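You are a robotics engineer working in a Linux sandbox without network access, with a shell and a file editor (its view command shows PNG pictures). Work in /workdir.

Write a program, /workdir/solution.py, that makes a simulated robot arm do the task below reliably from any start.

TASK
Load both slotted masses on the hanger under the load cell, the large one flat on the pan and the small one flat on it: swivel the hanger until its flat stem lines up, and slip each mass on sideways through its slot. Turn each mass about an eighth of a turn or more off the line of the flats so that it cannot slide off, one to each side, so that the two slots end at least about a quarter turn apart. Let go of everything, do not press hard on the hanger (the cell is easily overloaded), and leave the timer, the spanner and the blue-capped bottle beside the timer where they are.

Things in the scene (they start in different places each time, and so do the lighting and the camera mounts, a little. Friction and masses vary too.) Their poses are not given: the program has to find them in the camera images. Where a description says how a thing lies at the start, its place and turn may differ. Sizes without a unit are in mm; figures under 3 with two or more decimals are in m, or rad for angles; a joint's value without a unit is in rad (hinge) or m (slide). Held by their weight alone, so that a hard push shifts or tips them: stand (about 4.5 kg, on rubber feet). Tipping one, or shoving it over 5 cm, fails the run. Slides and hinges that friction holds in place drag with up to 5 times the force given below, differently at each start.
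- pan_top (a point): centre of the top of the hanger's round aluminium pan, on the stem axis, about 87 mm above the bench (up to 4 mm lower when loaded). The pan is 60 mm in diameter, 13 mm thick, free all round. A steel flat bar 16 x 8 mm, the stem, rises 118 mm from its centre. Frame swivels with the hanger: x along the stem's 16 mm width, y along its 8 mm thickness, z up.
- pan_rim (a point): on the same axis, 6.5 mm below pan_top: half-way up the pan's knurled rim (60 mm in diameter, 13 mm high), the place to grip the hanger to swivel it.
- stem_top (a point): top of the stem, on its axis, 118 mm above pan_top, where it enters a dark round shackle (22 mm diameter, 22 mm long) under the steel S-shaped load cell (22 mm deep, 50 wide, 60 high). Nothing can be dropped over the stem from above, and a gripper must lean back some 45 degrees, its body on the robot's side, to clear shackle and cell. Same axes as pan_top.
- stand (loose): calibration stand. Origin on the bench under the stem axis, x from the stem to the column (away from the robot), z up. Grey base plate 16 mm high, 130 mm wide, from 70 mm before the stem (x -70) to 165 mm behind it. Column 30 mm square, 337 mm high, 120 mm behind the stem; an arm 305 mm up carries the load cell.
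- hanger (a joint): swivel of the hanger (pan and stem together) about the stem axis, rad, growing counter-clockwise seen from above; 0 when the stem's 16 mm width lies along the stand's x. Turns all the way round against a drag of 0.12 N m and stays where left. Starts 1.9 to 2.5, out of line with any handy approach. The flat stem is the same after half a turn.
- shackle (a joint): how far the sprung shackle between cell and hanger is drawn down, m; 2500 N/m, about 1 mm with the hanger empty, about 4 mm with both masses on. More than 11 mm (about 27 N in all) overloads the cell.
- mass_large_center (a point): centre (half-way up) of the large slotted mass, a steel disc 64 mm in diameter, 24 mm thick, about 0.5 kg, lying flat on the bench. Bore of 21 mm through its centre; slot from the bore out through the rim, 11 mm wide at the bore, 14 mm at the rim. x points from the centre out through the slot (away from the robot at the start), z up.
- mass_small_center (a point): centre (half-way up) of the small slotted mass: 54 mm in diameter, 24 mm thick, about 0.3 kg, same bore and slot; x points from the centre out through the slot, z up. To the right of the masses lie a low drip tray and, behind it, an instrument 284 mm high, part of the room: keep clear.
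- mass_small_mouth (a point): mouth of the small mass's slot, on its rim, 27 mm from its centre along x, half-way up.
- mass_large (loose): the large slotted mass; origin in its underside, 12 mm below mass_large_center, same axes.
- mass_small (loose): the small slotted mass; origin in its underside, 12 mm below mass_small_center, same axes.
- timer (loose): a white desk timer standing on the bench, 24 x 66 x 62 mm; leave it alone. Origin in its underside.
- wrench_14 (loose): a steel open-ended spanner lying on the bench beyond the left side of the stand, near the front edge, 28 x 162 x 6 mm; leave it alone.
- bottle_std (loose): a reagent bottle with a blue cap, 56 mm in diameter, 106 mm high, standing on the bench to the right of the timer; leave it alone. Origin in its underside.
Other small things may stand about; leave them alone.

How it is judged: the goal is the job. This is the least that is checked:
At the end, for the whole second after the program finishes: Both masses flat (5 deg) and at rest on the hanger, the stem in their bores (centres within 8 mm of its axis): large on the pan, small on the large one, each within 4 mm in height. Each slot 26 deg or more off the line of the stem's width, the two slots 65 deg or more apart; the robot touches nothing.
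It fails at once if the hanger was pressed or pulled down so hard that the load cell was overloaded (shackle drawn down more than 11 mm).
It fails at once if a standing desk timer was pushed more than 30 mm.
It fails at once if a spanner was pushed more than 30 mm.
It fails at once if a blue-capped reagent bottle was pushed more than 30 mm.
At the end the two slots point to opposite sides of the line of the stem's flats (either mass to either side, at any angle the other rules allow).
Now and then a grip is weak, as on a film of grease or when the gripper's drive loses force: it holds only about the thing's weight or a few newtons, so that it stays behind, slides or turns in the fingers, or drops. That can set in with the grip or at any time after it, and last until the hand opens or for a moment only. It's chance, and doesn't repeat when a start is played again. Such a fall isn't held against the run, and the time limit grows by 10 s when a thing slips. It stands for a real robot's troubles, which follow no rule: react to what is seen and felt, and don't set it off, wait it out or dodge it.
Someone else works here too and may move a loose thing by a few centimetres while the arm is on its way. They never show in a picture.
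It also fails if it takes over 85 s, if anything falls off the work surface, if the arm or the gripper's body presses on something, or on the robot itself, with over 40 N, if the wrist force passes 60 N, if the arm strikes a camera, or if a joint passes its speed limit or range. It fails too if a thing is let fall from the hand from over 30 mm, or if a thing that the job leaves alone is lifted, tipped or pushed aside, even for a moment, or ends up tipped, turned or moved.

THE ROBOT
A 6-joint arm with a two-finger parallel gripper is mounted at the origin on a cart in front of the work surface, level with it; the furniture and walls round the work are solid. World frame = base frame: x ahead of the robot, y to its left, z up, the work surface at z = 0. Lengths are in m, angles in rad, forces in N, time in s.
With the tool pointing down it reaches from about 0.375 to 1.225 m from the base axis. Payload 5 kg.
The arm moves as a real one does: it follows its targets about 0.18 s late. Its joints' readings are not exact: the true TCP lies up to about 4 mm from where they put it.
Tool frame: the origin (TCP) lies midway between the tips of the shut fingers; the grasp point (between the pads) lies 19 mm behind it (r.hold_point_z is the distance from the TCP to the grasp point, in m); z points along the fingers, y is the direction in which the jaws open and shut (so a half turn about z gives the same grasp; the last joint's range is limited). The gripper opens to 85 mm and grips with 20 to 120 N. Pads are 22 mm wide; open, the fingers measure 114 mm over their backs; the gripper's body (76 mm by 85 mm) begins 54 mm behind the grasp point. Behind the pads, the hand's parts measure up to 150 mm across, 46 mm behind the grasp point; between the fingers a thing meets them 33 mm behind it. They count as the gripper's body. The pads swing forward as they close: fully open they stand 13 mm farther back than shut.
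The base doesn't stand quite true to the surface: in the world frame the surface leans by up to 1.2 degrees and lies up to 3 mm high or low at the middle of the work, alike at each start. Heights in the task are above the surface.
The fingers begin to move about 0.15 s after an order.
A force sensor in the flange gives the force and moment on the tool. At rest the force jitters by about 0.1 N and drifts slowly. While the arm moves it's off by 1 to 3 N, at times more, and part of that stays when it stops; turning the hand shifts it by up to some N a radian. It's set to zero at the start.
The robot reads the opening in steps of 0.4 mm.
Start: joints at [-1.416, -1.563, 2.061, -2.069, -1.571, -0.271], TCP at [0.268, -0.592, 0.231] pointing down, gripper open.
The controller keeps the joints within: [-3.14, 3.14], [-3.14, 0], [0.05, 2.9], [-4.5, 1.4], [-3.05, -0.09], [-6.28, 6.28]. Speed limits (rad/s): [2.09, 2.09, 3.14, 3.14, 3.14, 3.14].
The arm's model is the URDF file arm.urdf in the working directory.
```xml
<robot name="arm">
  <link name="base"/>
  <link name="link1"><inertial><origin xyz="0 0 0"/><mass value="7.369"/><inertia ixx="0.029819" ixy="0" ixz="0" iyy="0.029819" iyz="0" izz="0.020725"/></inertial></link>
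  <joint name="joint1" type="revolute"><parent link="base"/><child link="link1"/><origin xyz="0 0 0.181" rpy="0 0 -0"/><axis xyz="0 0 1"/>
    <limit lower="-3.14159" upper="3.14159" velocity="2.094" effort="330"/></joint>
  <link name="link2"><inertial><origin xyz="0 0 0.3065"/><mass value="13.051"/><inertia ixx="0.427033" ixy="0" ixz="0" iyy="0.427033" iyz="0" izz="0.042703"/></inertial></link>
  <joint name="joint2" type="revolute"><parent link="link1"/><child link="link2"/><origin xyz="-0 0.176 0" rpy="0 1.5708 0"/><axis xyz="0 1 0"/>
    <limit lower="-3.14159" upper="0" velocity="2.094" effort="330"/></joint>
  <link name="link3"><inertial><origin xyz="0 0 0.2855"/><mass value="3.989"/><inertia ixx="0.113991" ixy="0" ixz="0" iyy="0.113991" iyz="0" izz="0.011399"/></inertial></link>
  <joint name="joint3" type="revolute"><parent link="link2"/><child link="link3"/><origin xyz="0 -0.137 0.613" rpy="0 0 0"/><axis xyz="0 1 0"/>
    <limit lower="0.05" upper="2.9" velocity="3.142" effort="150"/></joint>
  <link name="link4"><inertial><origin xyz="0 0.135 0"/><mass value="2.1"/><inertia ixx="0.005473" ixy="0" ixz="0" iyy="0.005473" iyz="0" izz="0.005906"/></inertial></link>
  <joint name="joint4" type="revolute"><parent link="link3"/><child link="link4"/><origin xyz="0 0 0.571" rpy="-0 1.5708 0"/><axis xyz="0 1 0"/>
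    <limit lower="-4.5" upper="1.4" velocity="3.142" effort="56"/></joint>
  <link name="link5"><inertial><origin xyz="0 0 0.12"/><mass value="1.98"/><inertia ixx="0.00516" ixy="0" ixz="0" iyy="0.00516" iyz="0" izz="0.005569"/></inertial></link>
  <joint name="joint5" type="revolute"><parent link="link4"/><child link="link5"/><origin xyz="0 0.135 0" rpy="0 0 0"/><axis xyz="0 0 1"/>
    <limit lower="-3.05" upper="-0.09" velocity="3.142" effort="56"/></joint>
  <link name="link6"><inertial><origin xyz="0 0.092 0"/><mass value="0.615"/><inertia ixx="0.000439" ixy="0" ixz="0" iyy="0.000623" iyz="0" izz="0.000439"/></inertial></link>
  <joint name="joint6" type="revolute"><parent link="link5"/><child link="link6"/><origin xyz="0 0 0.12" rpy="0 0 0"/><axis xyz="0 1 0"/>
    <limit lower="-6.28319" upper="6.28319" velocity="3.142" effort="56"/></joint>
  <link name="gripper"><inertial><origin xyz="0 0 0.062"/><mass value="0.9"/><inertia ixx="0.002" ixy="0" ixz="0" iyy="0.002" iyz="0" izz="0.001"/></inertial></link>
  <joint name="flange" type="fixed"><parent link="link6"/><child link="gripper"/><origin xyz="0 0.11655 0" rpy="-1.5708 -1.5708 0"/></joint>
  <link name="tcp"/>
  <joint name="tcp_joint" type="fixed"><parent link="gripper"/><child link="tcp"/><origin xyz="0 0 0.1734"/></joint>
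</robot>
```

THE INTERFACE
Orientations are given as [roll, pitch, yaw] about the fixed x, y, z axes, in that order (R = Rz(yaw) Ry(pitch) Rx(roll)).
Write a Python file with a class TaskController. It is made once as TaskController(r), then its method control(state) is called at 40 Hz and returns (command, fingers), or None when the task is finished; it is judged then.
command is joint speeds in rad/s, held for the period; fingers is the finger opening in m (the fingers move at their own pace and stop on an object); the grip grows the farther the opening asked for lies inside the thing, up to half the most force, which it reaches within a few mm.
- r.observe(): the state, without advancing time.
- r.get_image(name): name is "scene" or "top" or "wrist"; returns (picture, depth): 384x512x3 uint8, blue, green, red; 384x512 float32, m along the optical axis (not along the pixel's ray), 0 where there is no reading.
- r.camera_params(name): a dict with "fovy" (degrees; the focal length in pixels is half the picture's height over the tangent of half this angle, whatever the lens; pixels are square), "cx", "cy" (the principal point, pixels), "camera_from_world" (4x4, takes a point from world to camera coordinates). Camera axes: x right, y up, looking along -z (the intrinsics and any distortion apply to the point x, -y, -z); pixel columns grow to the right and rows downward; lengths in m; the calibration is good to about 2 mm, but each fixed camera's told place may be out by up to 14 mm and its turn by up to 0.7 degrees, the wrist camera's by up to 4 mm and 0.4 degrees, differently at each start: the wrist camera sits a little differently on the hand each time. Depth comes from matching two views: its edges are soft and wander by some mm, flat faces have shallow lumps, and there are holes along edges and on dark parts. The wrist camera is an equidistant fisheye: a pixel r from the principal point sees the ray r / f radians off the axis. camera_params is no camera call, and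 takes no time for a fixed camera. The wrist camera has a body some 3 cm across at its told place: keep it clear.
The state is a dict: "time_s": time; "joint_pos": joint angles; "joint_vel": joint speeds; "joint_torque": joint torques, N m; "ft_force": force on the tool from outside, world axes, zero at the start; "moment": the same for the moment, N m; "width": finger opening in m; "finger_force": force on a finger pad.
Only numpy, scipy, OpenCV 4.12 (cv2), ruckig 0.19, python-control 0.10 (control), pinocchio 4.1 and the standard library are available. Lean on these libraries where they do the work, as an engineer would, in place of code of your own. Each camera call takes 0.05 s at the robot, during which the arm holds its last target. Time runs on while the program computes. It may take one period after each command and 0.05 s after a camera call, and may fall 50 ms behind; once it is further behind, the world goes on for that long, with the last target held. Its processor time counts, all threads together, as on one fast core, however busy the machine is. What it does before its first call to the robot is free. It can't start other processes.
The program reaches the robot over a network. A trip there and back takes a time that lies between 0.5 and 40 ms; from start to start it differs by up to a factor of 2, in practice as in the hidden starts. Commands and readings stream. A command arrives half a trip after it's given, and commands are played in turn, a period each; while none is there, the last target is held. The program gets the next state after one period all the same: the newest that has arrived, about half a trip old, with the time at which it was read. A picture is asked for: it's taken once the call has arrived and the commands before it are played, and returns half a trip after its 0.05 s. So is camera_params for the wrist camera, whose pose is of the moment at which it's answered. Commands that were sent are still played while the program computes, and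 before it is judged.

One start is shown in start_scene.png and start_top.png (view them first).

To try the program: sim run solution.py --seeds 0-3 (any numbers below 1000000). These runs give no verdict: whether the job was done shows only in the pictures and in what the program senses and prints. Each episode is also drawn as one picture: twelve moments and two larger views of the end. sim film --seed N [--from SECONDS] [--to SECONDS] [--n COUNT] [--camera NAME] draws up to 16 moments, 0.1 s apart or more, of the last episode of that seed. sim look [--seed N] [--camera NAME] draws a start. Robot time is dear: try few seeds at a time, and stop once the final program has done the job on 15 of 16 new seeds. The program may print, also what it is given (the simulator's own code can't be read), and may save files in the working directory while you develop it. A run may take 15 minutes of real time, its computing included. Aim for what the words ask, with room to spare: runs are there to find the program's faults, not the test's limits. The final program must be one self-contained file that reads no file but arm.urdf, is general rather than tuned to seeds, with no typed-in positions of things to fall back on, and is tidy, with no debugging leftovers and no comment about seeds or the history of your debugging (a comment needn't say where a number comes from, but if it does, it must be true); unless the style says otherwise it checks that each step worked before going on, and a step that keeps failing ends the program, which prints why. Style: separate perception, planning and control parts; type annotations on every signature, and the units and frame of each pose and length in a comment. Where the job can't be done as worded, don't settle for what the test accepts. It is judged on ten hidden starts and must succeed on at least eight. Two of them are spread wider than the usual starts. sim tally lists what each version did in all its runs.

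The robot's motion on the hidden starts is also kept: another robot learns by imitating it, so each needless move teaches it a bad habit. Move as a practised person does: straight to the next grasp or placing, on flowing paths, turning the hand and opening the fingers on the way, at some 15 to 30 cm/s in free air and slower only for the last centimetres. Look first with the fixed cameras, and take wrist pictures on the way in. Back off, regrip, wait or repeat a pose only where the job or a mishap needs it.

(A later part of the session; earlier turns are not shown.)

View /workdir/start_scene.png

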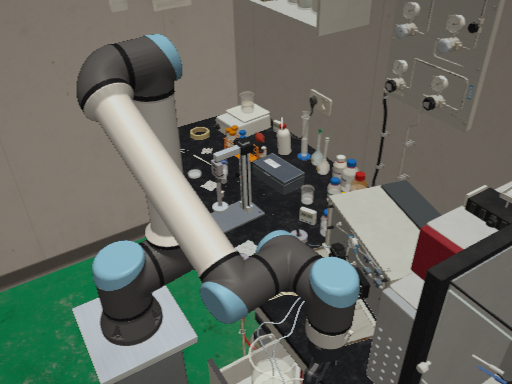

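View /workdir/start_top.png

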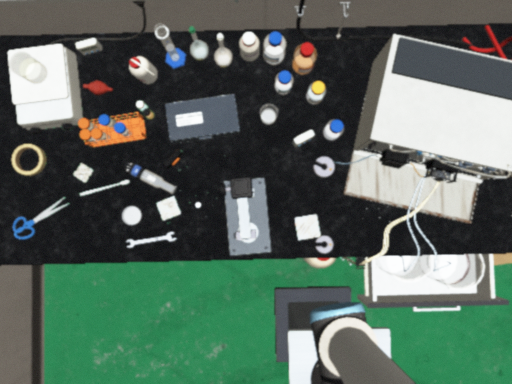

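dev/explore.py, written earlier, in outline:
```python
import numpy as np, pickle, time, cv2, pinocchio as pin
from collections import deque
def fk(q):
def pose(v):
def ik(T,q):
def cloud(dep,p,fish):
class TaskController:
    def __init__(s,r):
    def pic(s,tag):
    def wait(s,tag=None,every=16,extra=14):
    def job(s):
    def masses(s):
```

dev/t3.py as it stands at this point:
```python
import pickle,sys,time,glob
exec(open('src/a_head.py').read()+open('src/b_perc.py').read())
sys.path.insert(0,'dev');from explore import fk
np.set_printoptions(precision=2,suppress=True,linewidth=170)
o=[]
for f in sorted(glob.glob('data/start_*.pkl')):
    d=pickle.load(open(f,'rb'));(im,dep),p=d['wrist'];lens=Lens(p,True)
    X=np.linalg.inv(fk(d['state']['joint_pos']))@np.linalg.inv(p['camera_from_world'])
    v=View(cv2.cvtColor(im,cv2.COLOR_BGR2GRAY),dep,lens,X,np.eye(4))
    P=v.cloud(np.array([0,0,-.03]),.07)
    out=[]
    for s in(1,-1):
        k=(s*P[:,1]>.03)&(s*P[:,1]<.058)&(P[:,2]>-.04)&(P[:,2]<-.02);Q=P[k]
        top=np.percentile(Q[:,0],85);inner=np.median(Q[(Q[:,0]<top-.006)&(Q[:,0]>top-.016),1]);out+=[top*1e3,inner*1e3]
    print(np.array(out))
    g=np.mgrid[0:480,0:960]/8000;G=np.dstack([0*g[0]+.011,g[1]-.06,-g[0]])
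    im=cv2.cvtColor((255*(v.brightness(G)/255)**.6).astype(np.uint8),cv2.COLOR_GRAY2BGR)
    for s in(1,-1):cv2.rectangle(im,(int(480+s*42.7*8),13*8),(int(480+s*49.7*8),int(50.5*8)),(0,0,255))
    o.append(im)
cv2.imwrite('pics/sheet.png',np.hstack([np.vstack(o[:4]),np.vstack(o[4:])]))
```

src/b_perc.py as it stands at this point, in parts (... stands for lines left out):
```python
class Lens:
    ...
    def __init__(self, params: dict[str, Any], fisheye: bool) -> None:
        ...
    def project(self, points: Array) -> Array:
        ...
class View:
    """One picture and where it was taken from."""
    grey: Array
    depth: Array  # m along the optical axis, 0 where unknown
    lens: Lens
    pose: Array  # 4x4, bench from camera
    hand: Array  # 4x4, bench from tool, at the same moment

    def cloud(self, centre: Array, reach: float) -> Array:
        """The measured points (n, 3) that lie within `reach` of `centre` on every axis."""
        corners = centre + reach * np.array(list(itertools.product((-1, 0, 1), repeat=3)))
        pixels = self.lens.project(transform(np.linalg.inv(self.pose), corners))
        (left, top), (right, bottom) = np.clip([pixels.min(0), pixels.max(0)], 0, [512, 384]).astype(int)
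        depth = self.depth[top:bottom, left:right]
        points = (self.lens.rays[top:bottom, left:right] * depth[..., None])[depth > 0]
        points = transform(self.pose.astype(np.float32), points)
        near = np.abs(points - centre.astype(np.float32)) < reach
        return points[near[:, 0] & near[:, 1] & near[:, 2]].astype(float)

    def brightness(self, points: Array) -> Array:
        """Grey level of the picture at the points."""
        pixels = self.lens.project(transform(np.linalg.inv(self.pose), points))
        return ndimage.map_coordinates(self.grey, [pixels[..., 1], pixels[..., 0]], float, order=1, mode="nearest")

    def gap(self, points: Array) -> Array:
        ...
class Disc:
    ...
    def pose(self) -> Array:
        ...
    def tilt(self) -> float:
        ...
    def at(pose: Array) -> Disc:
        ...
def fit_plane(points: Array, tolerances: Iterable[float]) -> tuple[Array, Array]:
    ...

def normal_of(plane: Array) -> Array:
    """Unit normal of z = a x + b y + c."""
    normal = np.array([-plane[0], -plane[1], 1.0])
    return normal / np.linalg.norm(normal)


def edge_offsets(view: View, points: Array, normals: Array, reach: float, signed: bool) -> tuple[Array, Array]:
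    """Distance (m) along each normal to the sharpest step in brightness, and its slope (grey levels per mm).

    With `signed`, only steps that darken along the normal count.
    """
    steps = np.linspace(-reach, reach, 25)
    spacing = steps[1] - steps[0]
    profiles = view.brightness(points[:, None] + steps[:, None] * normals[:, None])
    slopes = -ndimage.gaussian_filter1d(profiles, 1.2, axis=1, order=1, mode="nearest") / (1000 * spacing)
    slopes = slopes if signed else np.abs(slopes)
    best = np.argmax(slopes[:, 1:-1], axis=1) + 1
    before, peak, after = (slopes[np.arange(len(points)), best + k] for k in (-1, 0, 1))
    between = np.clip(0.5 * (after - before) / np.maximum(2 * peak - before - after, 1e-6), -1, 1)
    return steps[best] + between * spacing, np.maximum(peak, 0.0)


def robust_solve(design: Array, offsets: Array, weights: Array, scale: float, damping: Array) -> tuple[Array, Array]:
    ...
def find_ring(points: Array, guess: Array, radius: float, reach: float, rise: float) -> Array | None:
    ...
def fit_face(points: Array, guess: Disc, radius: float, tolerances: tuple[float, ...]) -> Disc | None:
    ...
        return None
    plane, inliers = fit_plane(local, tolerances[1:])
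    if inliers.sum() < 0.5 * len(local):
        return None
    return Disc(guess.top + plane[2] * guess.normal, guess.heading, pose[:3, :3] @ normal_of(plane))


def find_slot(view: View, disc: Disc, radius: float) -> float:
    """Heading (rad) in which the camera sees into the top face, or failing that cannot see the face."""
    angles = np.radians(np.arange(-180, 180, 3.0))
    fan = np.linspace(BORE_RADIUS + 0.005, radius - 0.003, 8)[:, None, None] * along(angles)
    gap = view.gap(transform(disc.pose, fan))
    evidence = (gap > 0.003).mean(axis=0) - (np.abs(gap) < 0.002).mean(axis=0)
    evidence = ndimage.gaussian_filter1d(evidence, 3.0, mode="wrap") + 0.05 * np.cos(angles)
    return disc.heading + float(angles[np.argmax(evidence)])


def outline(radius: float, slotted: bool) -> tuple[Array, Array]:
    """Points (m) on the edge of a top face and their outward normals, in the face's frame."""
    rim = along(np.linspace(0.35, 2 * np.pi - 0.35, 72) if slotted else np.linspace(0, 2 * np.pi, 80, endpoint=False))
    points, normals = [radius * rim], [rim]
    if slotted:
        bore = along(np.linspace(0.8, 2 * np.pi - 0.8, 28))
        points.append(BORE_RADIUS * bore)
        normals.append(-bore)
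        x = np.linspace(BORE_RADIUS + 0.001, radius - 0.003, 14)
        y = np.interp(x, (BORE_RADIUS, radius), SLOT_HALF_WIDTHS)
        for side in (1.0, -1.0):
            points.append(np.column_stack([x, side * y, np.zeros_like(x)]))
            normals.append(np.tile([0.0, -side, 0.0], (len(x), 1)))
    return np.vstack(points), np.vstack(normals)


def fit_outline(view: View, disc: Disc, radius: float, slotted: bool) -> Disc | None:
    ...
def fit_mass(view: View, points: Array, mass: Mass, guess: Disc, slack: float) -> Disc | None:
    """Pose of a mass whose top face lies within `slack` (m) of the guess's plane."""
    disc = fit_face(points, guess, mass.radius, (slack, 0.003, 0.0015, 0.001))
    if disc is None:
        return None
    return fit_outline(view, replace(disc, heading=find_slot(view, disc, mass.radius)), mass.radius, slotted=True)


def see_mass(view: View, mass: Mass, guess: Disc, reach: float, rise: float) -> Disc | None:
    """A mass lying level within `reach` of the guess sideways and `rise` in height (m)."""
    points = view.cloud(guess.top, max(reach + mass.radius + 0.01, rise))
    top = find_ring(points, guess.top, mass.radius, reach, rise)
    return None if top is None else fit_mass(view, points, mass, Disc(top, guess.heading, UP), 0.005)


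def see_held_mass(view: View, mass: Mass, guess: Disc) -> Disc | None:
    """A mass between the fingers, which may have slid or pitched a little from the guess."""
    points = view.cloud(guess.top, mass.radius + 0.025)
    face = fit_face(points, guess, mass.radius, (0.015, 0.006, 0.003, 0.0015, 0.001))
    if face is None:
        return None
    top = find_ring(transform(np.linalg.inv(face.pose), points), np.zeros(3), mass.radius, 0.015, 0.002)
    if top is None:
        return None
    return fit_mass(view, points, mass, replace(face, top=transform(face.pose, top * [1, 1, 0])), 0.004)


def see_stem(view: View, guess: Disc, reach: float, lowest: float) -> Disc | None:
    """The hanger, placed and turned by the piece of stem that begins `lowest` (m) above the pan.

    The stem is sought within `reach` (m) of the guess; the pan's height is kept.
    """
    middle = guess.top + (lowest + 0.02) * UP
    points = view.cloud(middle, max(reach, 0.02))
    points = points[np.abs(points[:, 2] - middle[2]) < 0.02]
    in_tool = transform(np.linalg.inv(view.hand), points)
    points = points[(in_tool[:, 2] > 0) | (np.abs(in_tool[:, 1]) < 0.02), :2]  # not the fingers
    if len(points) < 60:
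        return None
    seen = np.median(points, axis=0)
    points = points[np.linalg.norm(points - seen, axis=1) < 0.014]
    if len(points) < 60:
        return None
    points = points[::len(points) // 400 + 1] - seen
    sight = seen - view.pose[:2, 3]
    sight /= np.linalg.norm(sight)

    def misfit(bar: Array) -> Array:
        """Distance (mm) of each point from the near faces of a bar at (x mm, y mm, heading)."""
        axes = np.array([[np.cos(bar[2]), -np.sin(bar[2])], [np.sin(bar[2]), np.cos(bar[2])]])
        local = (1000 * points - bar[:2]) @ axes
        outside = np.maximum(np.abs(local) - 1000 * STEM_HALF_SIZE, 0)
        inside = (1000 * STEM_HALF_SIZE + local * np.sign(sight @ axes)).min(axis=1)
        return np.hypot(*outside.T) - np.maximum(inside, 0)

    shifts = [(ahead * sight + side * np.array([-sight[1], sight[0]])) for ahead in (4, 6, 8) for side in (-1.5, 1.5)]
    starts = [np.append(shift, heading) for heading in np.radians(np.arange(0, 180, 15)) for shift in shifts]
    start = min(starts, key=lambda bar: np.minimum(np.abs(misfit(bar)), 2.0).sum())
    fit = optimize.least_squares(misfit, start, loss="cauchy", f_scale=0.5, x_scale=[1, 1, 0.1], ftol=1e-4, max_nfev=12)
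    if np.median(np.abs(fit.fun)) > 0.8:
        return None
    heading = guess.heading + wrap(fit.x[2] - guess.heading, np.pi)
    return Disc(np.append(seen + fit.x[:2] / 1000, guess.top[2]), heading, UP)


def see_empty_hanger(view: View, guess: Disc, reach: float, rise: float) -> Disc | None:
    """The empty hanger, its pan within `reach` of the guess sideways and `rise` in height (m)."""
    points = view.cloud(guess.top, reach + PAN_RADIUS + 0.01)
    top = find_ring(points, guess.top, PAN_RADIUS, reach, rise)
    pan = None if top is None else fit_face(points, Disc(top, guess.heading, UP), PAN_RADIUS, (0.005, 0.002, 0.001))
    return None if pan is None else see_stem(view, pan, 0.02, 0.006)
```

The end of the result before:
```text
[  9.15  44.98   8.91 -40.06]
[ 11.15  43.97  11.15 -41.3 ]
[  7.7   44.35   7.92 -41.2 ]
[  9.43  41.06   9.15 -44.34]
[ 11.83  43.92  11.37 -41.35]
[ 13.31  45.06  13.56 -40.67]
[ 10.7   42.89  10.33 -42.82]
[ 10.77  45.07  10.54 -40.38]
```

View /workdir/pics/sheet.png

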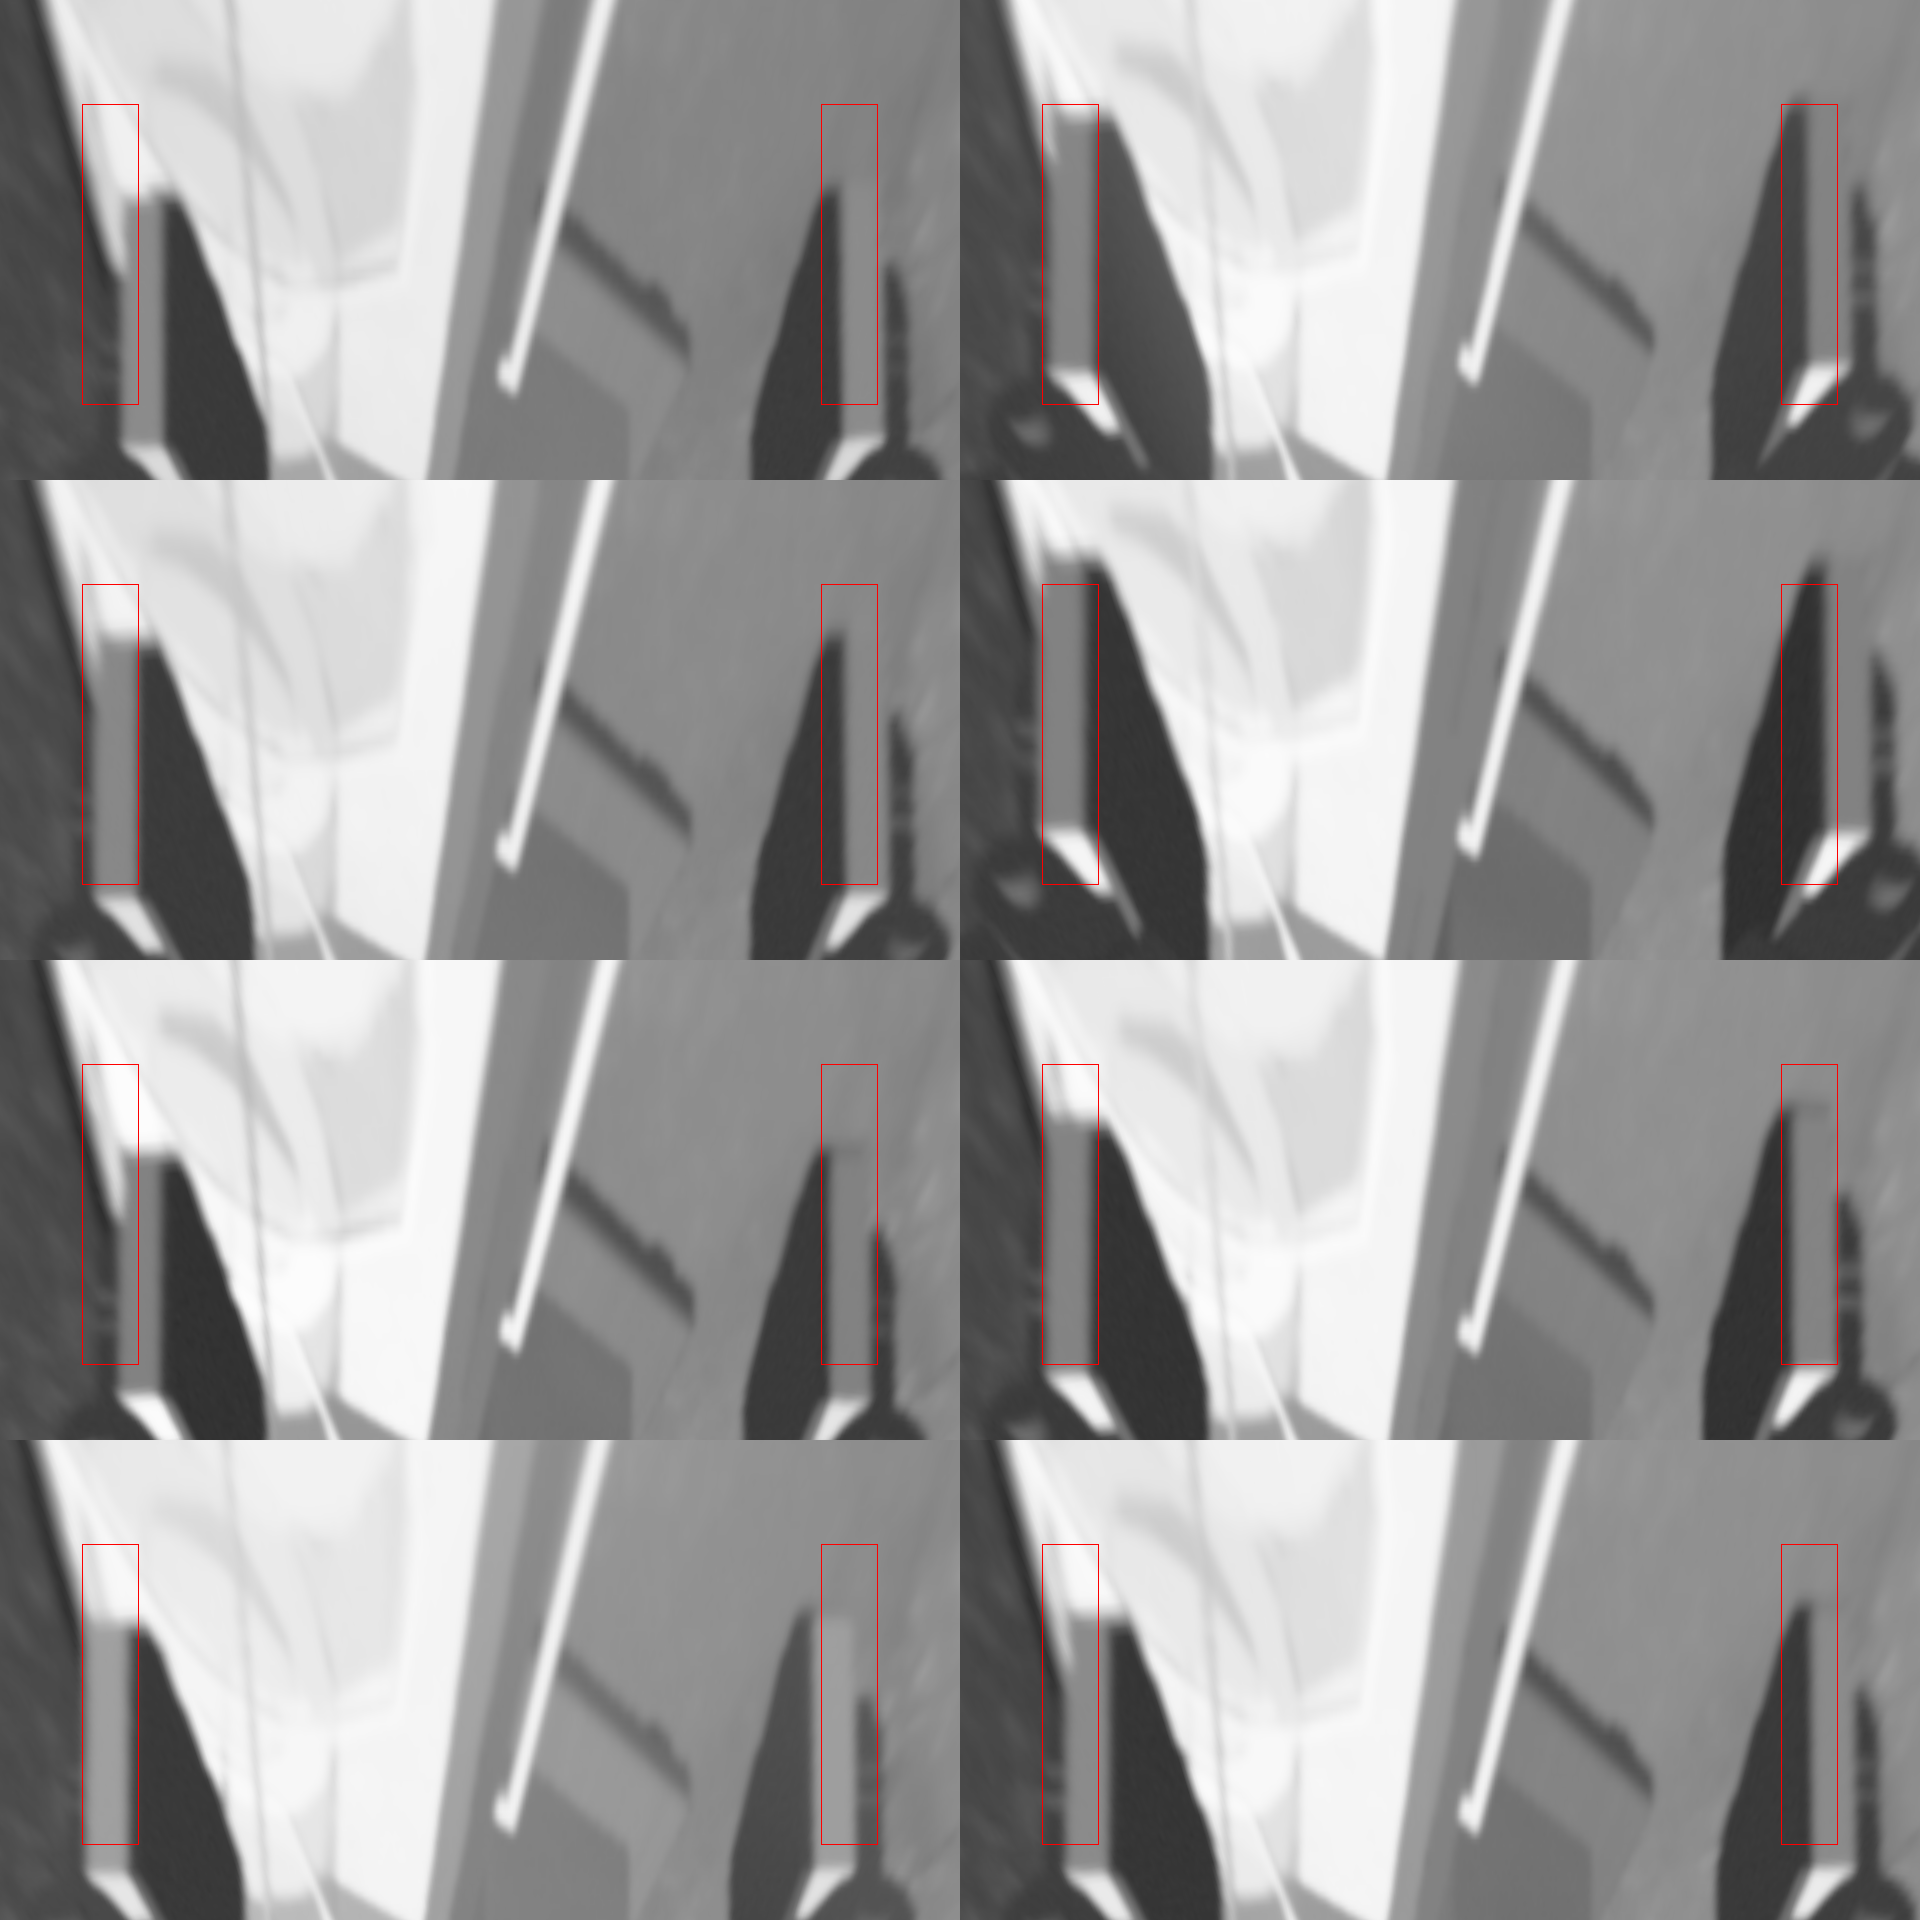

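```bash
cd /workdir; cat > dev/t3.py <<'E'
import pickle,sys,time,glob
exec(open('src/a_head.py').read()+open('src/b_perc.py').read())
sys.path.insert(0,'dev');from explore import fk
np.set_printoptions(precision=2,suppress=True,linewidth=170)
def cal(im,dep,lens,X):
    v=View(cv2.cvtColor(im,cv2.COLOR_BGR2GRAY),dep,lens,X.copy(),np.eye(4))
    for it in range(2):
      P=v.cloud(np.array([0,0,-.03]),.07);P=P[(P[:,2]>-.04)&(P[:,2]<-.022)];t=[];y=[]
      for s in(1,-1):
        k=(s*P[:,1]>.035)&(s*P[:,1]<.055);Q=P[k]
        top=np.percentile(Q[:,0],85);inner=np.median(Q[(Q[:,0]<top-.005)&(Q[:,0]>top-.016),1]);y.append(inner)
        t.append(np.median(Q[(s*(Q[:,1]-inner)>.0015)&(s*(Q[:,1]-inner)<.004),0]))
      v.pose[:2,3]-=[np.mean(t)-.011,np.mean(y)]
    o=[]
    for s in(1,-1):
        ys=s*np.linspace(.044,.047,5)
        e,w=edge_offsets(v,np.c_[ys*0+.011,ys,ys*0-.046],np.tile([0,0,1.],(5,1)),.007,True);o+=[np.median(e)*1e3-46]
    for s in(1,-1):
        ys=s*np.linspace(.044,.047,5);zs=np.linspace(-.025,-.002,93)
        g=v.gap(np.array([[[.011,y,z] for z in zs] for y in ys]));o.append(np.mean([zs[0]+.00025*(abs(r)<.003).sum() for r in g])*1e3)
    for s in(1,-1):
        xs=np.linspace(-.008,.008,15)
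        e,w=edge_offsets(v,np.c_[xs,xs*0+s*.0427,xs*0-.014],np.tile([0,0,-1.],(15,1)),.007,True);o+=[-np.median(e)*1e3-14]
    o=np.array(o)
    print((v.pose-X)[:2,3]*1e3,np.array(t)*1e3,np.array(y)*1e3,o,o.reshape(3,2).mean(1)-o[:2].mean())
for f in sorted(glob.glob('data/start_*.pkl')):
    d=pickle.load(open(f,'rb'));(im,dep),p=d['wrist'];lens=Lens(p,True)
    X=np.linalg.inv(fk(d['state']['joint_pos']))@np.linalg.inv(p['camera_from_world']);cal(im,dep,lens,X)
for f in sorted(glob.glob('data/ex_*.pkl')):
    d=pickle.load(open(f,'rb'));print(f)
    for i in(0,9,15,17,25):cal(*d['pics'][i]['im'],lens,X)
E
OMP_NUM_THREADS=1 python dev/t3.py
```

```text
[ 1.89 -2.47] [11.14 10.86] [ 42.51 -42.51] [-51.88 -52.4  -20.9  -20.9  -14.85 -16.23] [ 0.   31.24 36.6 ]
[-0.26 -1.32] [10.95 11.05] [ 42.64 -42.63] [-52.09 -52.33 -20.85 -20.35 -15.55 -16.51] [ 0.   31.61 36.18]
[ 3.12 -1.59] [10.89 11.11] [ 42.76 -42.76] [-50.23 -49.45 -18.55 -16.6  -14.46 -13.81] [ 0.   32.26 35.7 ]
[1.63 1.64] [11.15 10.85] [ 42.7 -42.7] [-51.03 -51.61 -18.4  -20.2  -15.04 -15.35] [ 0.   32.02 36.12]
[-0.64 -1.29] [11.18 10.82] [ 42.62 -42.62] [-46.87 -47.7  -14.55 -17.65 -10.63 -11.98] [ 0.   31.19 35.99]
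[-2.49 -2.2 ] [10.86 11.14] [ 42.87 -42.86] [-48.62 -48.29 -16.25 -15.9  -12.53 -13.1 ] [ 0.   32.38 35.64]
[ 0.39 -0.01] [11.18 10.82] [ 42.87 -42.87] [-50.68 -51.22 -19.   -19.05 -15.1  -15.75] [ 0.   31.92 35.52]
[ 0.32 -2.34] [11.08 10.92] [ 42.72 -42.72] [-52.46 -52.55 -21.05 -21.3  -16.87 -17.41] [ 0.   31.33 35.36]
data/ex_1799215268.742.pkl
[ 1.96 -2.47] [11.03 10.98] [ 42.32 -42.31] [-51.59 -52.29 -19.7  -19.95 -14.3  -15.23] [ 0.   32.11 37.18]
[ 2.   -2.51] [11.11 10.88] [ 42.3  -42.29] [-48.15 -43.34 -19.45 -20.55 -13.13 -13.89] [ 0.   25.74 32.23]
[ 1.97 -2.48] [11.16 10.84] [ 42.34 -42.33] [-48.07 -45.88 -19.1  -19.75 -14.08 -14.58] [ 0.   27.55 32.65]
[ 1.95 -2.49] [11.13 10.88] [ 42.3  -42.29] [-45.33 -42.27 -19.15 -19.95 -14.19 -15.25] [ 0.   24.25 29.08]
[ 1.98 -2.53] [11.08 10.93] [ 42.33 -42.31] [-43.97 -43.47 -19.2  -19.9  -13.38 -14.65] [ 0.   24.17 29.7 ]
data/ex_1799215371.140.pkl
[-0.2  -1.29] [10.97 11.03] [ 42.47 -42.47] [-51.88 -52.21 -20.4  -20.3  -15.05 -15.81] [ 0.   31.7  36.62]
[-0.3 -1.3] [11.04 10.96] [ 42.41 -42.41] [-47.26 -48.52 -20.1  -20.45 -14.16 -14.88] [ 0.   27.62 33.37]
[-0.21 -1.32] [10.98 11.02] [ 42.5 -42.5] [-42.35 -49.09 -20.35 -20.25 -14.69 -14.59] [ 0.   25.42 31.08]
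[-0.23 -1.22] [11.02 10.98] [ 42.48 -42.48] [-47.83 -45.37 -19.65 -20.3  -15.2  -15.23] [ 0.   26.63 31.39]
[-0.14 -1.31] [10.98 11.02] [ 42.45 -42.45] [-47.46 -45.65 -20.25 -19.85 -14.11 -15.14] [ 0.   26.5  31.93]
```

```bash
cd /workdir; cat > dev/t4.py <<'E'
import pickle,sys,glob,numpy as np
sys.path.insert(0,'dev');from explore import fk
np.set_printoptions(precision=2,suppress=True,linewidth=170)
for f in sorted(glob.glob('data/ex_*.pkl')):
    d=pickle.load(open(f,'rb'));S=[s for s,_ in d['log']]
    F=np.array([s['ft_force'] for s in S]);R=np.array([fk(s['joint_pos'])[:3,:3] for s in S]);t=np.array([s['time_s'] for s in S])
    A=R-R[0];k=t<6.5
    b=np.linalg.lstsq(A[k].reshape(-1,3),F[k].ravel(),rcond=None)[0];res=F-A@b
    print(b,res.std(0));print(np.c_[t,F,res][200:420:8])
E
python dev/t4.py
```

```text
[-9.56 -6.75  1.16] [0.39 0.58 0.39]
[[  5.72  -6.98  -4.97  -6.93   0.19  -0.23   0.16]
 [  5.97  -6.84  -4.82  -6.47   0.34  -0.08   0.62]
 [  6.17  -7.16  -4.52  -6.91   0.01   0.22   0.18]
 [  6.42  -7.24  -4.53  -7.25  -0.06   0.21  -0.16]
 [  6.62  -7.41  -4.46  -6.87  -0.23   0.28   0.21]
 [  6.88  -7.28  -4.49  -6.95  -0.1    0.25   0.13]
 [  7.08  -7.2   -4.09  -6.86   0.04   0.7    0.23]
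 [  7.28  -7.58  -4.73  -7.39   0.2    0.49  -0.31]
 [  7.47  -8.42  -5.47  -7.12   0.22   0.61  -0.05]
 [  7.67  -9.56  -6.8   -7.14  -0.18   0.33  -0.08]
 [  7.88  -9.23  -7.36  -6.88   0.5    0.42   0.2 ]
 [  8.07  -9.32  -7.23  -7.07   0.47   0.69   0.02]
 [  8.32  -9.59  -7.73  -6.97   0.22   0.22   0.12]
 [  8.53  -9.95  -7.12  -7.09  -0.11   0.91   0.  ]
 [  8.72  -9.82  -7.98  -6.72   0.29   0.69   0.36]
 [  8.93 -10.8   -9.6   -6.51  -0.34   0.25   0.55]
 [  9.12 -10.31 -10.84  -6.55   0.3    0.28   0.51]
 [  9.32 -10.14 -11.4   -6.89   0.45   0.45   0.18]
 [  9.53 -10.26 -11.62  -7.38   0.31   0.39  -0.29]
 [  9.78 -10.62 -11.86  -7.11  -0.05   0.17  -0.02]
 [  9.97 -10.63 -11.41  -7.21  -0.06   0.62  -0.13]
 [ 10.22 -10.58 -10.85  -7.29  -0.01   1.19  -0.21]
 [ 10.47  -9.79 -11.12  -7.02   0.78   0.92   0.07]
 [ 10.68 -10.41 -12.07  -6.4    0.17  -0.03   0.68]
 [ 10.93 -10.41 -11.93  -7.42   0.16   0.1   -0.33]
 [ 11.13 -10.33 -11.91  -7.43   0.24   0.12  -0.34]
 [ 11.38 -10.71 -11.67  -7.46  -0.13   0.36  -0.38]
 [ 11.58 -11.06 -10.55  -7.21  -0.49   1.51  -0.12]]
[-1.11 -1.87 -0.46] [0.43 0.62 0.39]
[[ 5.67 -2.63  0.21 -0.66 -0.34  0.13  0.4 ]
 [ 5.87 -2.43  0.58 -1.21 -0.14  0.49 -0.15]
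 [ 6.12 -2.5   0.17 -0.87 -0.21  0.08  0.18]
 [ 6.37 -2.69  0.57 -1.23 -0.4   0.49 -0.17]
 [ 6.57 -2.31  0.67 -0.78 -0.02  0.59  0.27]
 [ 6.82 -2.42  0.11 -0.99 -0.13  0.03  0.07]
 [ 7.02 -2.7   0.24 -0.99 -0.41  0.15  0.06]
 [ 7.28 -2.76  0.23 -1.12 -0.47  0.14 -0.06]
 [ 7.47 -2.31  0.38 -1.25 -0.02  0.3  -0.19]
 [ 7.67 -2.34  0.63 -0.72  0.04  0.6   0.33]
 [ 7.88 -2.62 -0.06 -0.72 -0.01  0.07  0.33]
 [ 8.07 -2.74 -0.23 -1.06  0.1   0.13 -0.01]
 [ 8.28 -3.3  -0.07 -1.05 -0.3   0.5   0.  ]
 [ 8.47 -3.26 -0.38 -1.2  -0.21  0.26 -0.14]
 [ 8.68 -3.16  0.1  -1.59 -0.11  0.75 -0.54]
 [ 8.93 -3.31  0.09 -1.53 -0.25  0.74 -0.47]
 [ 9.12 -3.36 -0.09 -1.2  -0.25  0.65 -0.14]
 [ 9.32 -4.03 -0.75 -1.15 -0.8   0.24 -0.1 ]
 [ 9.53 -3.74 -1.05 -0.73 -0.41  0.25  0.32]
 [ 9.72 -3.36 -1.46 -1.01  0.01  0.1   0.04]
 [ 9.93 -3.61 -1.17 -1.09 -0.23  0.47 -0.03]
 [10.12 -3.79 -0.93 -1.04 -0.41  0.73  0.01]
 [10.38 -3.78 -0.79 -1.37 -0.4   0.87 -0.32]
 [10.62 -3.18 -0.84 -2.25  0.19  0.82 -1.19]
 [10.88 -3.92 -1.95 -0.98 -0.55 -0.29  0.07]
 [11.07 -3.56 -0.62 -1.93 -0.18  1.04 -0.88]
 [11.32 -3.91 -1.41 -1.61 -0.54  0.25 -0.55]
 [11.53 -3.8  -1.02 -1.52 -0.42  0.64 -0.46]]
```

```bash
cd /workdir; python - <<'E'
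s=open('src/b_perc.py').read()
old=s[s.index('    def cloud('):s.index('    def brightness')]
s=s.replace(old,'''    def cloud(self, centre: Array, reach: float, spacing: float = 0.0012) -> Array:
        """Measured points (n, 3), about `spacing` apart, within `reach` of `centre` on every axis (all m)."""
        corners = centre + reach * np.array(list(itertools.product((-1, 0, 1), repeat=3)))
        pixels = self.lens.project(transform(np.linalg.inv(self.pose), corners))
        (left, top), (right, bottom) = np.clip([pixels.min(0), pixels.max(0)], 0, [512, 384]).astype(int)
        stride = int(np.clip(round(spacing * self.lens.focal / np.linalg.norm(centre - self.pose[:3, 3])), 1, 3))
        window = np.s_[top:bottom:stride, left:right:stride]
        depth = self.depth[window]
        if depth.size == 0:
            return np.empty((0, 3))
        points = cv2.transform(self.lens.rays[window] * cv2.merge([depth] * 3), self.pose[:3])
        near = cv2.inRange(points, centre - reach, centre + reach) > 0
        return points[near & (depth > 0)].astype(float)

''')
old=s[s.index('def find_slot('):s.index('def outline(')]
s=s.replace(old,'''def find_slot(view: View, disc: Disc, radius: float) -> float | None:
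    """Heading (rad) in which the camera sees into the top face; None if the face looks unbroken."""
    angles = np.radians(np.arange(-180, 180, 3.0))
    fan = np.linspace(BORE_RADIUS + 0.005, radius - 0.004, 8)[:, None, None] * along(angles)
    gap = view.gap(transform(disc.pose, fan))
    evidence = (gap > 0.003).mean(axis=0) - (np.abs(gap) < 0.002).mean(axis=0)
    evidence = ndimage.gaussian_filter1d(evidence, 3.0, mode="wrap")
    return disc.heading + float(angles[np.argmax(evidence)]) if evidence.max() > 0.15 else None


def has_radius(view: View, disc: Disc, radius: float) -> bool:
    """Whether the top face reaches to just inside this radius (m) and no further."""
    rings = np.array([radius - 0.0025, radius + 0.0025])[:, None, None] * along(np.linspace(0.4, 2 * np.pi - 0.4, 40))
    gap = view.gap(transform(disc.pose, rings))
    on_face = (np.abs(gap) < 0.0025).sum(axis=1) / np.maximum((gap > -0.0025).sum(axis=1), 1)
    return bool(on_face[0] > 0.7 and on_face[1] < 0.4)


''')
old=s[s.index('def outline('):s.index('def see_mass(')]
s=s.replace(old,'''def outline(radius: float) -> tuple[Array, Array]:
    """Points (m) on the edge of a mass's top face and their outward normals, in the face's frame."""
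    rim = along(np.linspace(0.35, 2 * np.pi - 0.35, 72))
    bore = along(np.linspace(0.8, 2 * np.pi - 0.8, 28))
    x = np.linspace(BORE_RADIUS + 0.001, radius - 0.003, 14)
    flank = np.column_stack([x, np.interp(x, (BORE_RADIUS, radius), SLOT_HALF_WIDTHS), np.zeros_like(x)])
    across = np.tile([0.0, 1.0, 0.0], (len(x), 1))
    return (np.vstack([radius * rim, BORE_RADIUS * bore, flank, flank * [1, -1, 1]]),
            np.vstack([rim, -bore, -across, across]))


def fit_outline(view: View, disc: Disc, radius: float) -> Disc | None:
    """The mass slid and turned in its own plane onto the edges in the picture; None if they do not fit."""
    points, normals = outline(radius)
    lever = points[:, 0] * normals[:, 1] - points[:, 1] * normals[:, 0]
    design = np.column_stack([normals[:, :2], lever / radius, np.ones(len(points))])  # last: blur swells the face
    pose = disc.pose
    for reach in (0.004, 0.002):
        edge, outward = transform(pose, points), normals @ pose[:3, :3].T
        hidden = (view.gap(edge - 0.002 * outward) < -0.004) | (view.gap(edge + 0.002 * outward) < -0.004)
        offsets, slopes = edge_offsets(view, edge, outward, reach)
        weights = np.clip((slopes - 4) / 20, 0, 1) * ~hidden
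        (x, y, turn, _), residuals = robust_solve(design, offsets, weights, 0.0004, np.array([0.05, 0.05, 0.05, 3.0]))
        pose = pose @ plane_pose(np.array([x, y, 0.0]), UP, turn / radius)
    fitting = weights * (np.abs(residuals) < 0.0008)
    return Disc.at(pose) if fitting.sum() > max(0.15 * len(points), 0.6 * weights.sum()) else None


def fit_mass(view: View, points: Array, mass: Mass, guess: Disc) -> Disc | None:
    """Pose of a mass whose top face lies within a few mm of the guess's."""
    face = fit_face(points, guess, mass.radius, (0.005, 0.003, 0.0015, 0.001))
    slot = None if face is None else find_slot(view, face, mass.radius)
    disc = None if slot is None else fit_outline(view, replace(face, heading=slot), mass.radius)
    return disc if disc is not None and has_radius(view, disc, mass.radius) else None


''')
s=s.replace('''reach: float, signed: bool) -> tuple[Array, Array]:
    """Distance (m) along each normal to the sharpest step in brightness, and its slope (grey levels per mm).

    With `signed`, only steps that darken along the normal count.
    """''','''reach: float) -> tuple[Array, Array]:
    """Distance (m) along each normal to the sharpest fall in brightness, and its slope (grey levels per mm)."""''')
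s=s.replace("    slopes = slopes if signed else np.abs(slopes)\n","")
s=s[:s.index('def see_mass(')]+'''def see_mass(view: View, mass: Mass, guess: Disc, reach: float, rise: float) -> Disc | None:
    """A mass that lies parallel to the guess, within `reach` of it sideways and `rise` in height (m)."""
    points = view.cloud(guess.top, max(reach + mass.radius + 0.01, rise))
    pose = guess.pose
    top = find_ring(transform(np.linalg.inv(pose), points), np.zeros(3), mass.radius, reach, rise)
    return None if top is None else fit_mass(view, points, mass, replace(guess, top=transform(pose, top)))


def see_fallen_mass(view: View, mass: Mass, near: Array, reach: float) -> Disc | None:
    """A mass within `reach` (m) of a point just above the bench, level or propped on some low edge."""
    leanings = [np.cos(0.25) * UP + np.sin(0.25) * along(heading) for heading in np.arange(6) * np.pi / 3]
    found = (see_mass(view, mass, Disc(near, 0.0, normal), reach, 0.04) for normal in [UP, *leanings])
    return next((disc for disc in found if disc is not None), None)


def see_held_mass(view: View, mass: Mass, guess: Disc) -> Disc | None:
    """A mass between the fingers, which may have slid or pitched a little from the guess."""
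    points = view.cloud(guess.top, mass.radius + 0.015)
    face = fit_face(points, guess, mass.radius, (0.015, 0.006, 0.003, 0.0015, 0.001))
    if face is None:
        return None
    top = find_ring(transform(np.linalg.inv(face.pose), points), np.zeros(3), mass.radius, 0.015, 0.002)
    return None if top is None else fit_mass(view, points, mass, replace(face, top=transform(face.pose, top * [1, 1, 0])))


def see_stem(view: View, guess: Disc, reach: float, lowest: float) -> Disc | None:
    """The hanger, placed and turned by the piece of stem that begins `lowest` (m) above the guess's top.

    The stem is sought within `reach` (m) of the guess, whose height is kept.
    """
    middle = guess.top + (lowest + 0.02) * UP
    points = view.cloud(middle, reach, spacing=0.0007)
    points = points[np.abs(points[:, 2] - middle[2]) < 0.02]
    _, across, ahead = transform(np.linalg.inv(view.hand), points).T
    points = points[(ahead > 0) | ((np.abs(across) < 0.02) & (ahead > -0.058)), :2]  # not the hand itself
    if len(points) < 60:
        return None
    seen = np.median(points, axis=0)
    points = points[np.linalg.norm(points - seen, axis=1) < 0.014]
    if len(points) < 60:
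        return None
    points = 1000 * (points[::len(points) // 300 + 1] - seen)  # mm
    sight = (seen - view.pose[:2, 3]) / np.linalg.norm(seen - view.pose[:2, 3])

    def misfit(bar: Array) -> Array:
        """Distance (mm) of each point from the near faces of bar(s) at (x mm, y mm, heading)."""
        x, y, heading = bar.T[..., None]
        cos, sin = np.cos(heading), np.sin(heading)
        u = (points[:, 0] - x) * cos + (points[:, 1] - y) * sin
        v = (points[:, 1] - y) * cos - (points[:, 0] - x) * sin
        half_u, half_v = 1000 * STEM_HALF_SIZE
        outside = np.hypot(np.maximum(np.abs(u) - half_u, 0), np.maximum(np.abs(v) - half_v, 0))
        inside = np.minimum(half_u + u * np.sign(sight[0] * cos + sight[1] * sin),
                            half_v + v * np.sign(sight[1] * cos - sight[0] * sin))
        return outside - np.maximum(inside, 0)

    shifts = [back * sight + side * np.array([-sight[1], sight[0]]) for back in (3, 5, 7) for side in (-2, 0, 2)]
    starts = np.array([[*shift, heading] for heading in np.radians(np.arange(0, 180, 15)) for shift in shifts])
    start = starts[np.argmin(np.minimum(np.abs(misfit(starts)), 2.0).sum(axis=1))]
    fit = optimize.least_squares(misfit, start, loss="cauchy", f_scale=0.4, x_scale=[1, 1, 0.1], ftol=1e-3, max_nfev=10)
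    if np.median(np.abs(fit.fun)) > 0.8:
        return None
    heading = guess.heading + wrap(fit.x[2] - guess.heading, np.pi)
    return Disc(np.append(seen + fit.x[:2] / 1000, guess.top[2]), heading, UP)


def see_hanger(view: View, guess: Disc, reach: float, rise: float, lowest: float) -> Disc | None:
    """The hanger as in `see_stem`, at the height of its top face if that shows within `rise` (m) of the guess's."""
    hanger = see_stem(view, guess, reach, lowest)
    if hanger is None:
        return None
    offsets = view.cloud(hanger.top, PAN_RADIUS) - hanger.top
    distance = np.hypot(offsets[:, 0], offsets[:, 1])
    heights = offsets[(distance > 0.014) & (distance < PAN_RADIUS - 0.004) & (np.abs(offsets[:, 2]) < rise), 2]
    if len(heights) > 100:
        level = np.median(heights)
        if np.mean(np.abs(heights - level) < 0.001) > 0.6:
            hanger.top[2] += level
    return hanger


def mount_correction(view: View) -> Array:
    """Shift (m, tool frame) of the wrist camera that puts the fully open pads where they are known to be.

    The view is posed in the tool frame, with the hand pointing down.
    """
    told = view.pose[:3, 3].copy()
    view = replace(view, pose=view.pose.copy())
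    for _ in range(2):
        points = view.cloud(np.array([0.0, 0.0, -0.03]), 0.06, spacing=0.0)
        points = points[np.abs(points[:, 2] + 0.031) < 0.009]
        faces = []
        for side in (1, -1):
            x, y = (points[np.abs(side * points[:, 1] - 0.045) < 0.01, :2] * [1, side]).T
            inner = np.median(y[np.abs(np.percentile(x, 85) - 0.010 - x) < 0.005])
            faces.append([np.median(x[np.abs(y - inner - 0.0028) < 0.0013]) - PAD_HALF_WIDTH, side * inner])
        view.pose[:2, 3] -= np.mean(faces, axis=0)
    # The light flank of each pad ends in a highlight at its root and against the background at its tip.
    root, tip = -PAD_SETBACK - PAD_LENGTH, -0.0188
    errors = []
    for side in (1, -1):
        flank = np.array([[PAD_HALF_WIDTH, side * y, 0.0] for y in np.linspace(0.044, 0.047, 5)])
        errors.append(np.median(edge_offsets(view, flank + root * UP, np.tile(UP, (5, 1)), 0.006)[0]))
        steps = np.linspace(-0.006, 0.006, 49)
        on_flank = np.abs(view.gap(flank[:, None] + (tip + steps)[:, None] * UP)) < 0.003
        errors.append(0.012 * on_flank.mean() - 0.006)
    view.pose[2, 3] -= np.median(errors)
    return view.pose[:3, 3] - told


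class Survey:
    """The bench as the top camera sees it. Places are out by that camera's own error, a centimetre or two."""

    CELL = 0.0025  # m, of the height map
    CORNER = np.array([0.30, -0.60])  # m, lowest x and y of the map, which spans the arm's forward reach
    SHAPE = (280, 520)

    def __init__(self, view: View) -> None:
        self.view = view
        points = cv2.transform(view.lens.rays * cv2.merge([view.depth] * 3), view.pose[:3])
        self.valid = (view.depth > 0) & (points[..., 0] > self.CORNER[0])
        sample = points[::3, ::3][self.valid[::3, ::3]].astype(float)
        self.plane, _ = fit_plane(sample[np.abs(sample[:, 2]) < 0.04], (0.02, 0.01, 0.006, 0.005, 0.005))
        points[..., 2] -= points[..., :2] @ self.plane[:2] + self.plane[2]
        self.points = points  # per pixel, z counted from the bench

    def height_map(self) -> Array:
        """Greatest height (m) seen over each cell, NaN where nothing was seen."""
        points = self.points[self.valid]
        index = ((points[:, :2] - self.CORNER) / self.CELL).astype(int)
        inside = ((index >= 0) & (index < self.SHAPE)).all(axis=1)
        heights = np.full(self.SHAPE, np.nan, np.float32)
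        np.fmax.at(heights, tuple(index[inside].T), points[inside, 2])
        return heights

    def find_stand(self) -> tuple[Array, float]:
        """The foot of the stem's axis (m) and the heading (rad) from it to the column."""
        tall = self.valid & (self.points[..., 2] > 0.297) & (self.points[..., 2] < 0.37)
        count, labels, stats, _ = cv2.connectedComponentsWithStats(cv2.dilate(tall.astype(np.uint8), None))
        for label in sorted(range(1, count), key=lambda k: -stats[k, cv2.CC_STAT_AREA])[:8]:
            points = self.points[tall & (labels == label)].astype(float)
            column = points[points[:, 2] > 0.328, :2]
            if len(column) < 20:
                continue
            offsets = points[:, :2] - np.median(column, axis=0)
            distance = np.linalg.norm(offsets, axis=1)
            if 0.11 < distance.max() < 0.17:
                heading = bearing(-offsets[distance > 0.06].mean(axis=0))
                return np.append(np.median(column, axis=0), self.plane[2]) - COLUMN_OFFSET * along(heading), heading
        raise JobFailed("the top camera shows no calibration stand")

    def find_masses(self, masses: tuple[Mass, ...]) -> dict[Mass, Disc]:
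        """Those of the masses that lie in plain sight on the bench."""
        grid = np.dstack([*(np.indices(self.SHAPE) * self.CELL + self.CORNER[:, None, None]),
                          np.full(self.SHAPE, self.plane[2] + 0.02)])
        grid[..., 2] += grid[..., :2] @ self.plane[:2]
        pixels = self.view.lens.project(transform(np.linalg.inv(self.view.pose), grid)).astype(np.float32)
        heights = np.where(self.valid, np.clip(self.points[..., 2], 0.0, 0.035), 0).astype(np.float32)
        heights = cv2.remap(heights, pixels, None, cv2.INTER_LINEAR)
        half = 16
        x, y = self.CELL * np.mgrid[-half:half + 1, -half:half + 1]
        distance = np.hypot(x, y)
        headings = np.radians(np.arange(-180, 180, 10.0))

        def template(mass: Mass, heading: float) -> Array:
            slot = (x * np.cos(heading) + y * np.sin(heading) > 0) & (
                np.abs(y * np.cos(heading) - x * np.sin(heading)) < np.mean(SLOT_HALF_WIDTHS))
            face = np.clip((mass.radius - distance) / self.CELL + 0.5, 0, 1) * (distance > BORE_RADIUS) * ~slot
            return cv2.GaussianBlur((MASS_THICKNESS * face).astype(np.float32), (0, 0), 1.2)

        templates = {mass: [template(mass, heading) for heading in headings] for mass in (LARGE, SMALL)}
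        likeness = cv2.matchTemplate(heights, np.mean(templates[LARGE] + templates[SMALL], axis=(0,)), cv2.TM_SQDIFF)
        best: dict[Mass, tuple[float, Disc]] = {}
        for _ in range(6):
            row, column = np.clip(np.unravel_index(np.argmin(likeness), likeness.shape), 3, np.array(likeness.shape) - 4)
            likeness[max(row - half, 0):row + half, max(column - half, 0):column + half] = np.inf
            patch = heights[row - 3:row + 2 * half + 4, column - 3:column + 2 * half + 4]
            scores = np.array([[cv2.matchTemplate(patch, shape, cv2.TM_CCOEFF_NORMED) for shape in templates[mass]]
                               for mass in (LARGE, SMALL)])
            kind, turn, down, right = np.unravel_index(np.argmax(scores), scores.shape)
            mass = (LARGE, SMALL)[kind]
            if mass in masses and scores.max() > best.get(mass, (0.75,))[0]:
                top = grid[row + down + half - 3, column + right + half - 3] + (MASS_THICKNESS - 0.02) * UP
                best[mass] = scores.max(), Disc(top, float(headings[turn]), UP)
        return {mass: disc for mass, (_, disc) in best.items()}
'''
open('src/b_perc.py','w').write(s)
E
cat > dev/t5.py <<'E'
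import pickle,sys,time,glob
exec(open('src/a_head.py').read()+open('src/b_perc.py').read().replace("            mass = (LARGE, SMALL)[kind]\n","            mass = (LARGE, SMALL)[kind];print('     ',scores.max(axis=(1,2,3)))\n"))
sys.path.insert(0,'dev');from explore import fk
np.set_printoptions(precision=3,suppress=True,linewidth=170)
for f in sorted(glob.glob('data/start_*.pkl')):
    d=pickle.load(open(f,'rb'));(im,dep),p=d['top']
    t=time.process_time();v=View(None,dep,Lens(p,False),np.linalg.inv(p['camera_from_world']),np.eye(4));S=Survey(v)
    st=S.find_stand();ms=S.find_masses((LARGE,SMALL));S.height_map();t=time.process_time()-t
    P=S.points[S.valid];k=(abs(P[:,2]-.087)<.006)&(np.hypot(*(P[:,:2]-st[0][:2]).T)<.05)
    print(st[0],np.degrees(st[1]).round(),'pan',P[k].min(0)[:2]+.03,[(m.name,x.top,round(np.degrees(x.heading))) for m,x in ms.items()],t)
    (im,dep),p=d['wrist'];X=np.linalg.inv(fk(d['state']['joint_pos']))@np.linalg.inv(p['camera_from_world'])
    t=time.process_time();print(1e3*mount_correction(View(cv2.cvtColor(im,cv2.COLOR_BGR2GRAY),dep,Lens(p,True),X,np.eye(4))),time.process_time()-t)
E
OMP_NUM_THREADS=1 python dev/t5.py
```

```text
      [0.885 0.951]
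      [0.806 0.817]
      [0.939 0.871]
      [0.413 0.399]
      [0.424 0.493]
      [0.466 0.5  ]
[0.557 0.257 0.02 ] -12.0 pan [0.56  0.268] [('small mass', array([0.59 , 0.113, 0.035]), 100), ('large mass', array([0.492, 0.085, 0.036]), 100)] 0.4311948480000001
[ 1.893 -2.48   2.18 ] 0.02707312900000014
      [0.881 0.957]
      [0.813 0.805]
      [0.949 0.831]
      [0.417 0.42 ]
      [0.415 0.439]
      [0.497 0.514]
[0.533 0.357 0.018] 3.0 pan [0.536 0.361] [('small mass', array([0.64 , 0.155, 0.03 ]), 70), ('large mass', array([0.43 , 0.03 , 0.035]), 110)] 0.24008833399999974
[-0.255 -1.315  1.95 ] 0.0364593740000001
      [0.783 0.857]
      [0.962 0.89 ]
      [0.851 0.939]
      [0.497 0.484]
      [0.384 0.368]
      [0.408 0.421]
[0.54  0.379 0.015] -10.0 pan [0.543 0.381] [('small mass', array([ 0.473, -0.02 ,  0.036]), 90), ('large mass', array([0.657, 0.17 , 0.033]), 90)] 0.2733439980000001
[ 3.118 -1.591 -0.653] 0.030784826999999737
      [0.925 0.882]
      [0.766 0.798]
      [0.835 0.944]
      [0.493 0.496]
      [0.345 0.306]
      [0.438 0.431]
[0.493 0.387 0.004] 9.0 pan [0.496 0.39 ] [('large mass', array([0.47 , 0.138, 0.021]), 90), ('small mass', array([0.475, 0.003, 0.021]), 70)] 0.22977866800000024
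[1.627 1.643 0.816] 0.018335312000000048
      [0.915 0.938]
      [0.96  0.828]
      [0.748 0.816]
      [0.423 0.438]
      [0.307 0.378]
      [0.243 0.284]
[ 0.475  0.367 -0.   ] -10.0 pan [0.474 0.375] [('small mass', array([0.585, 0.148, 0.015]), 90), ('large mass', array([ 0.482, -0.052,  0.017]), 100)] 0.19135945500000018
[-0.64  -1.293 -3.208] 0.02751267699999982
      [0.82 0.95]
      [0.759 0.818]
      [0.942 0.807]
      [0.528 0.598]
      [0.438 0.417]
      [0.595 0.616]
[0.5   0.409 0.002] -4.0 pan [0.501 0.413] [('small mass', array([0.607, 0.158, 0.018]), 80), ('large mass', array([ 0.43 , -0.102,  0.022]), 60)] 0.2642807439999997
[-2.492 -2.192 -2.287] 0.020559071000000095
      [0.872 0.954]
      [0.809 0.807]
      [0.937 0.808]
      [0.454 0.461]
      [0.384 0.441]
      [0.411 0.427]
[0.558 0.385 0.002] -6.0 pan [0.563 0.389] [('small mass', array([ 0.485, -0.1  ,  0.024]), 70), ('large mass', array([0.475, 0.143, 0.023]), 110)] 0.2442577410000002
[ 0.392 -0.003  0.294] 0.030645755999999746
      [0.958 0.909]
      [0.828 0.953]
      [0.739 0.84 ]
      [0.507 0.542]
      [0.449 0.514]
      [0.362 0.32 ]
[0.549 0.273 0.01 ] -4.0 pan [0.556 0.274] [('large mass', array([0.588, 0.143, 0.027]), 110), ('small mass', array([0.52 , 0.005, 0.029]), 60)] 0.266505682
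[ 0.318 -2.339  2.535] 0.025642638999999967
```

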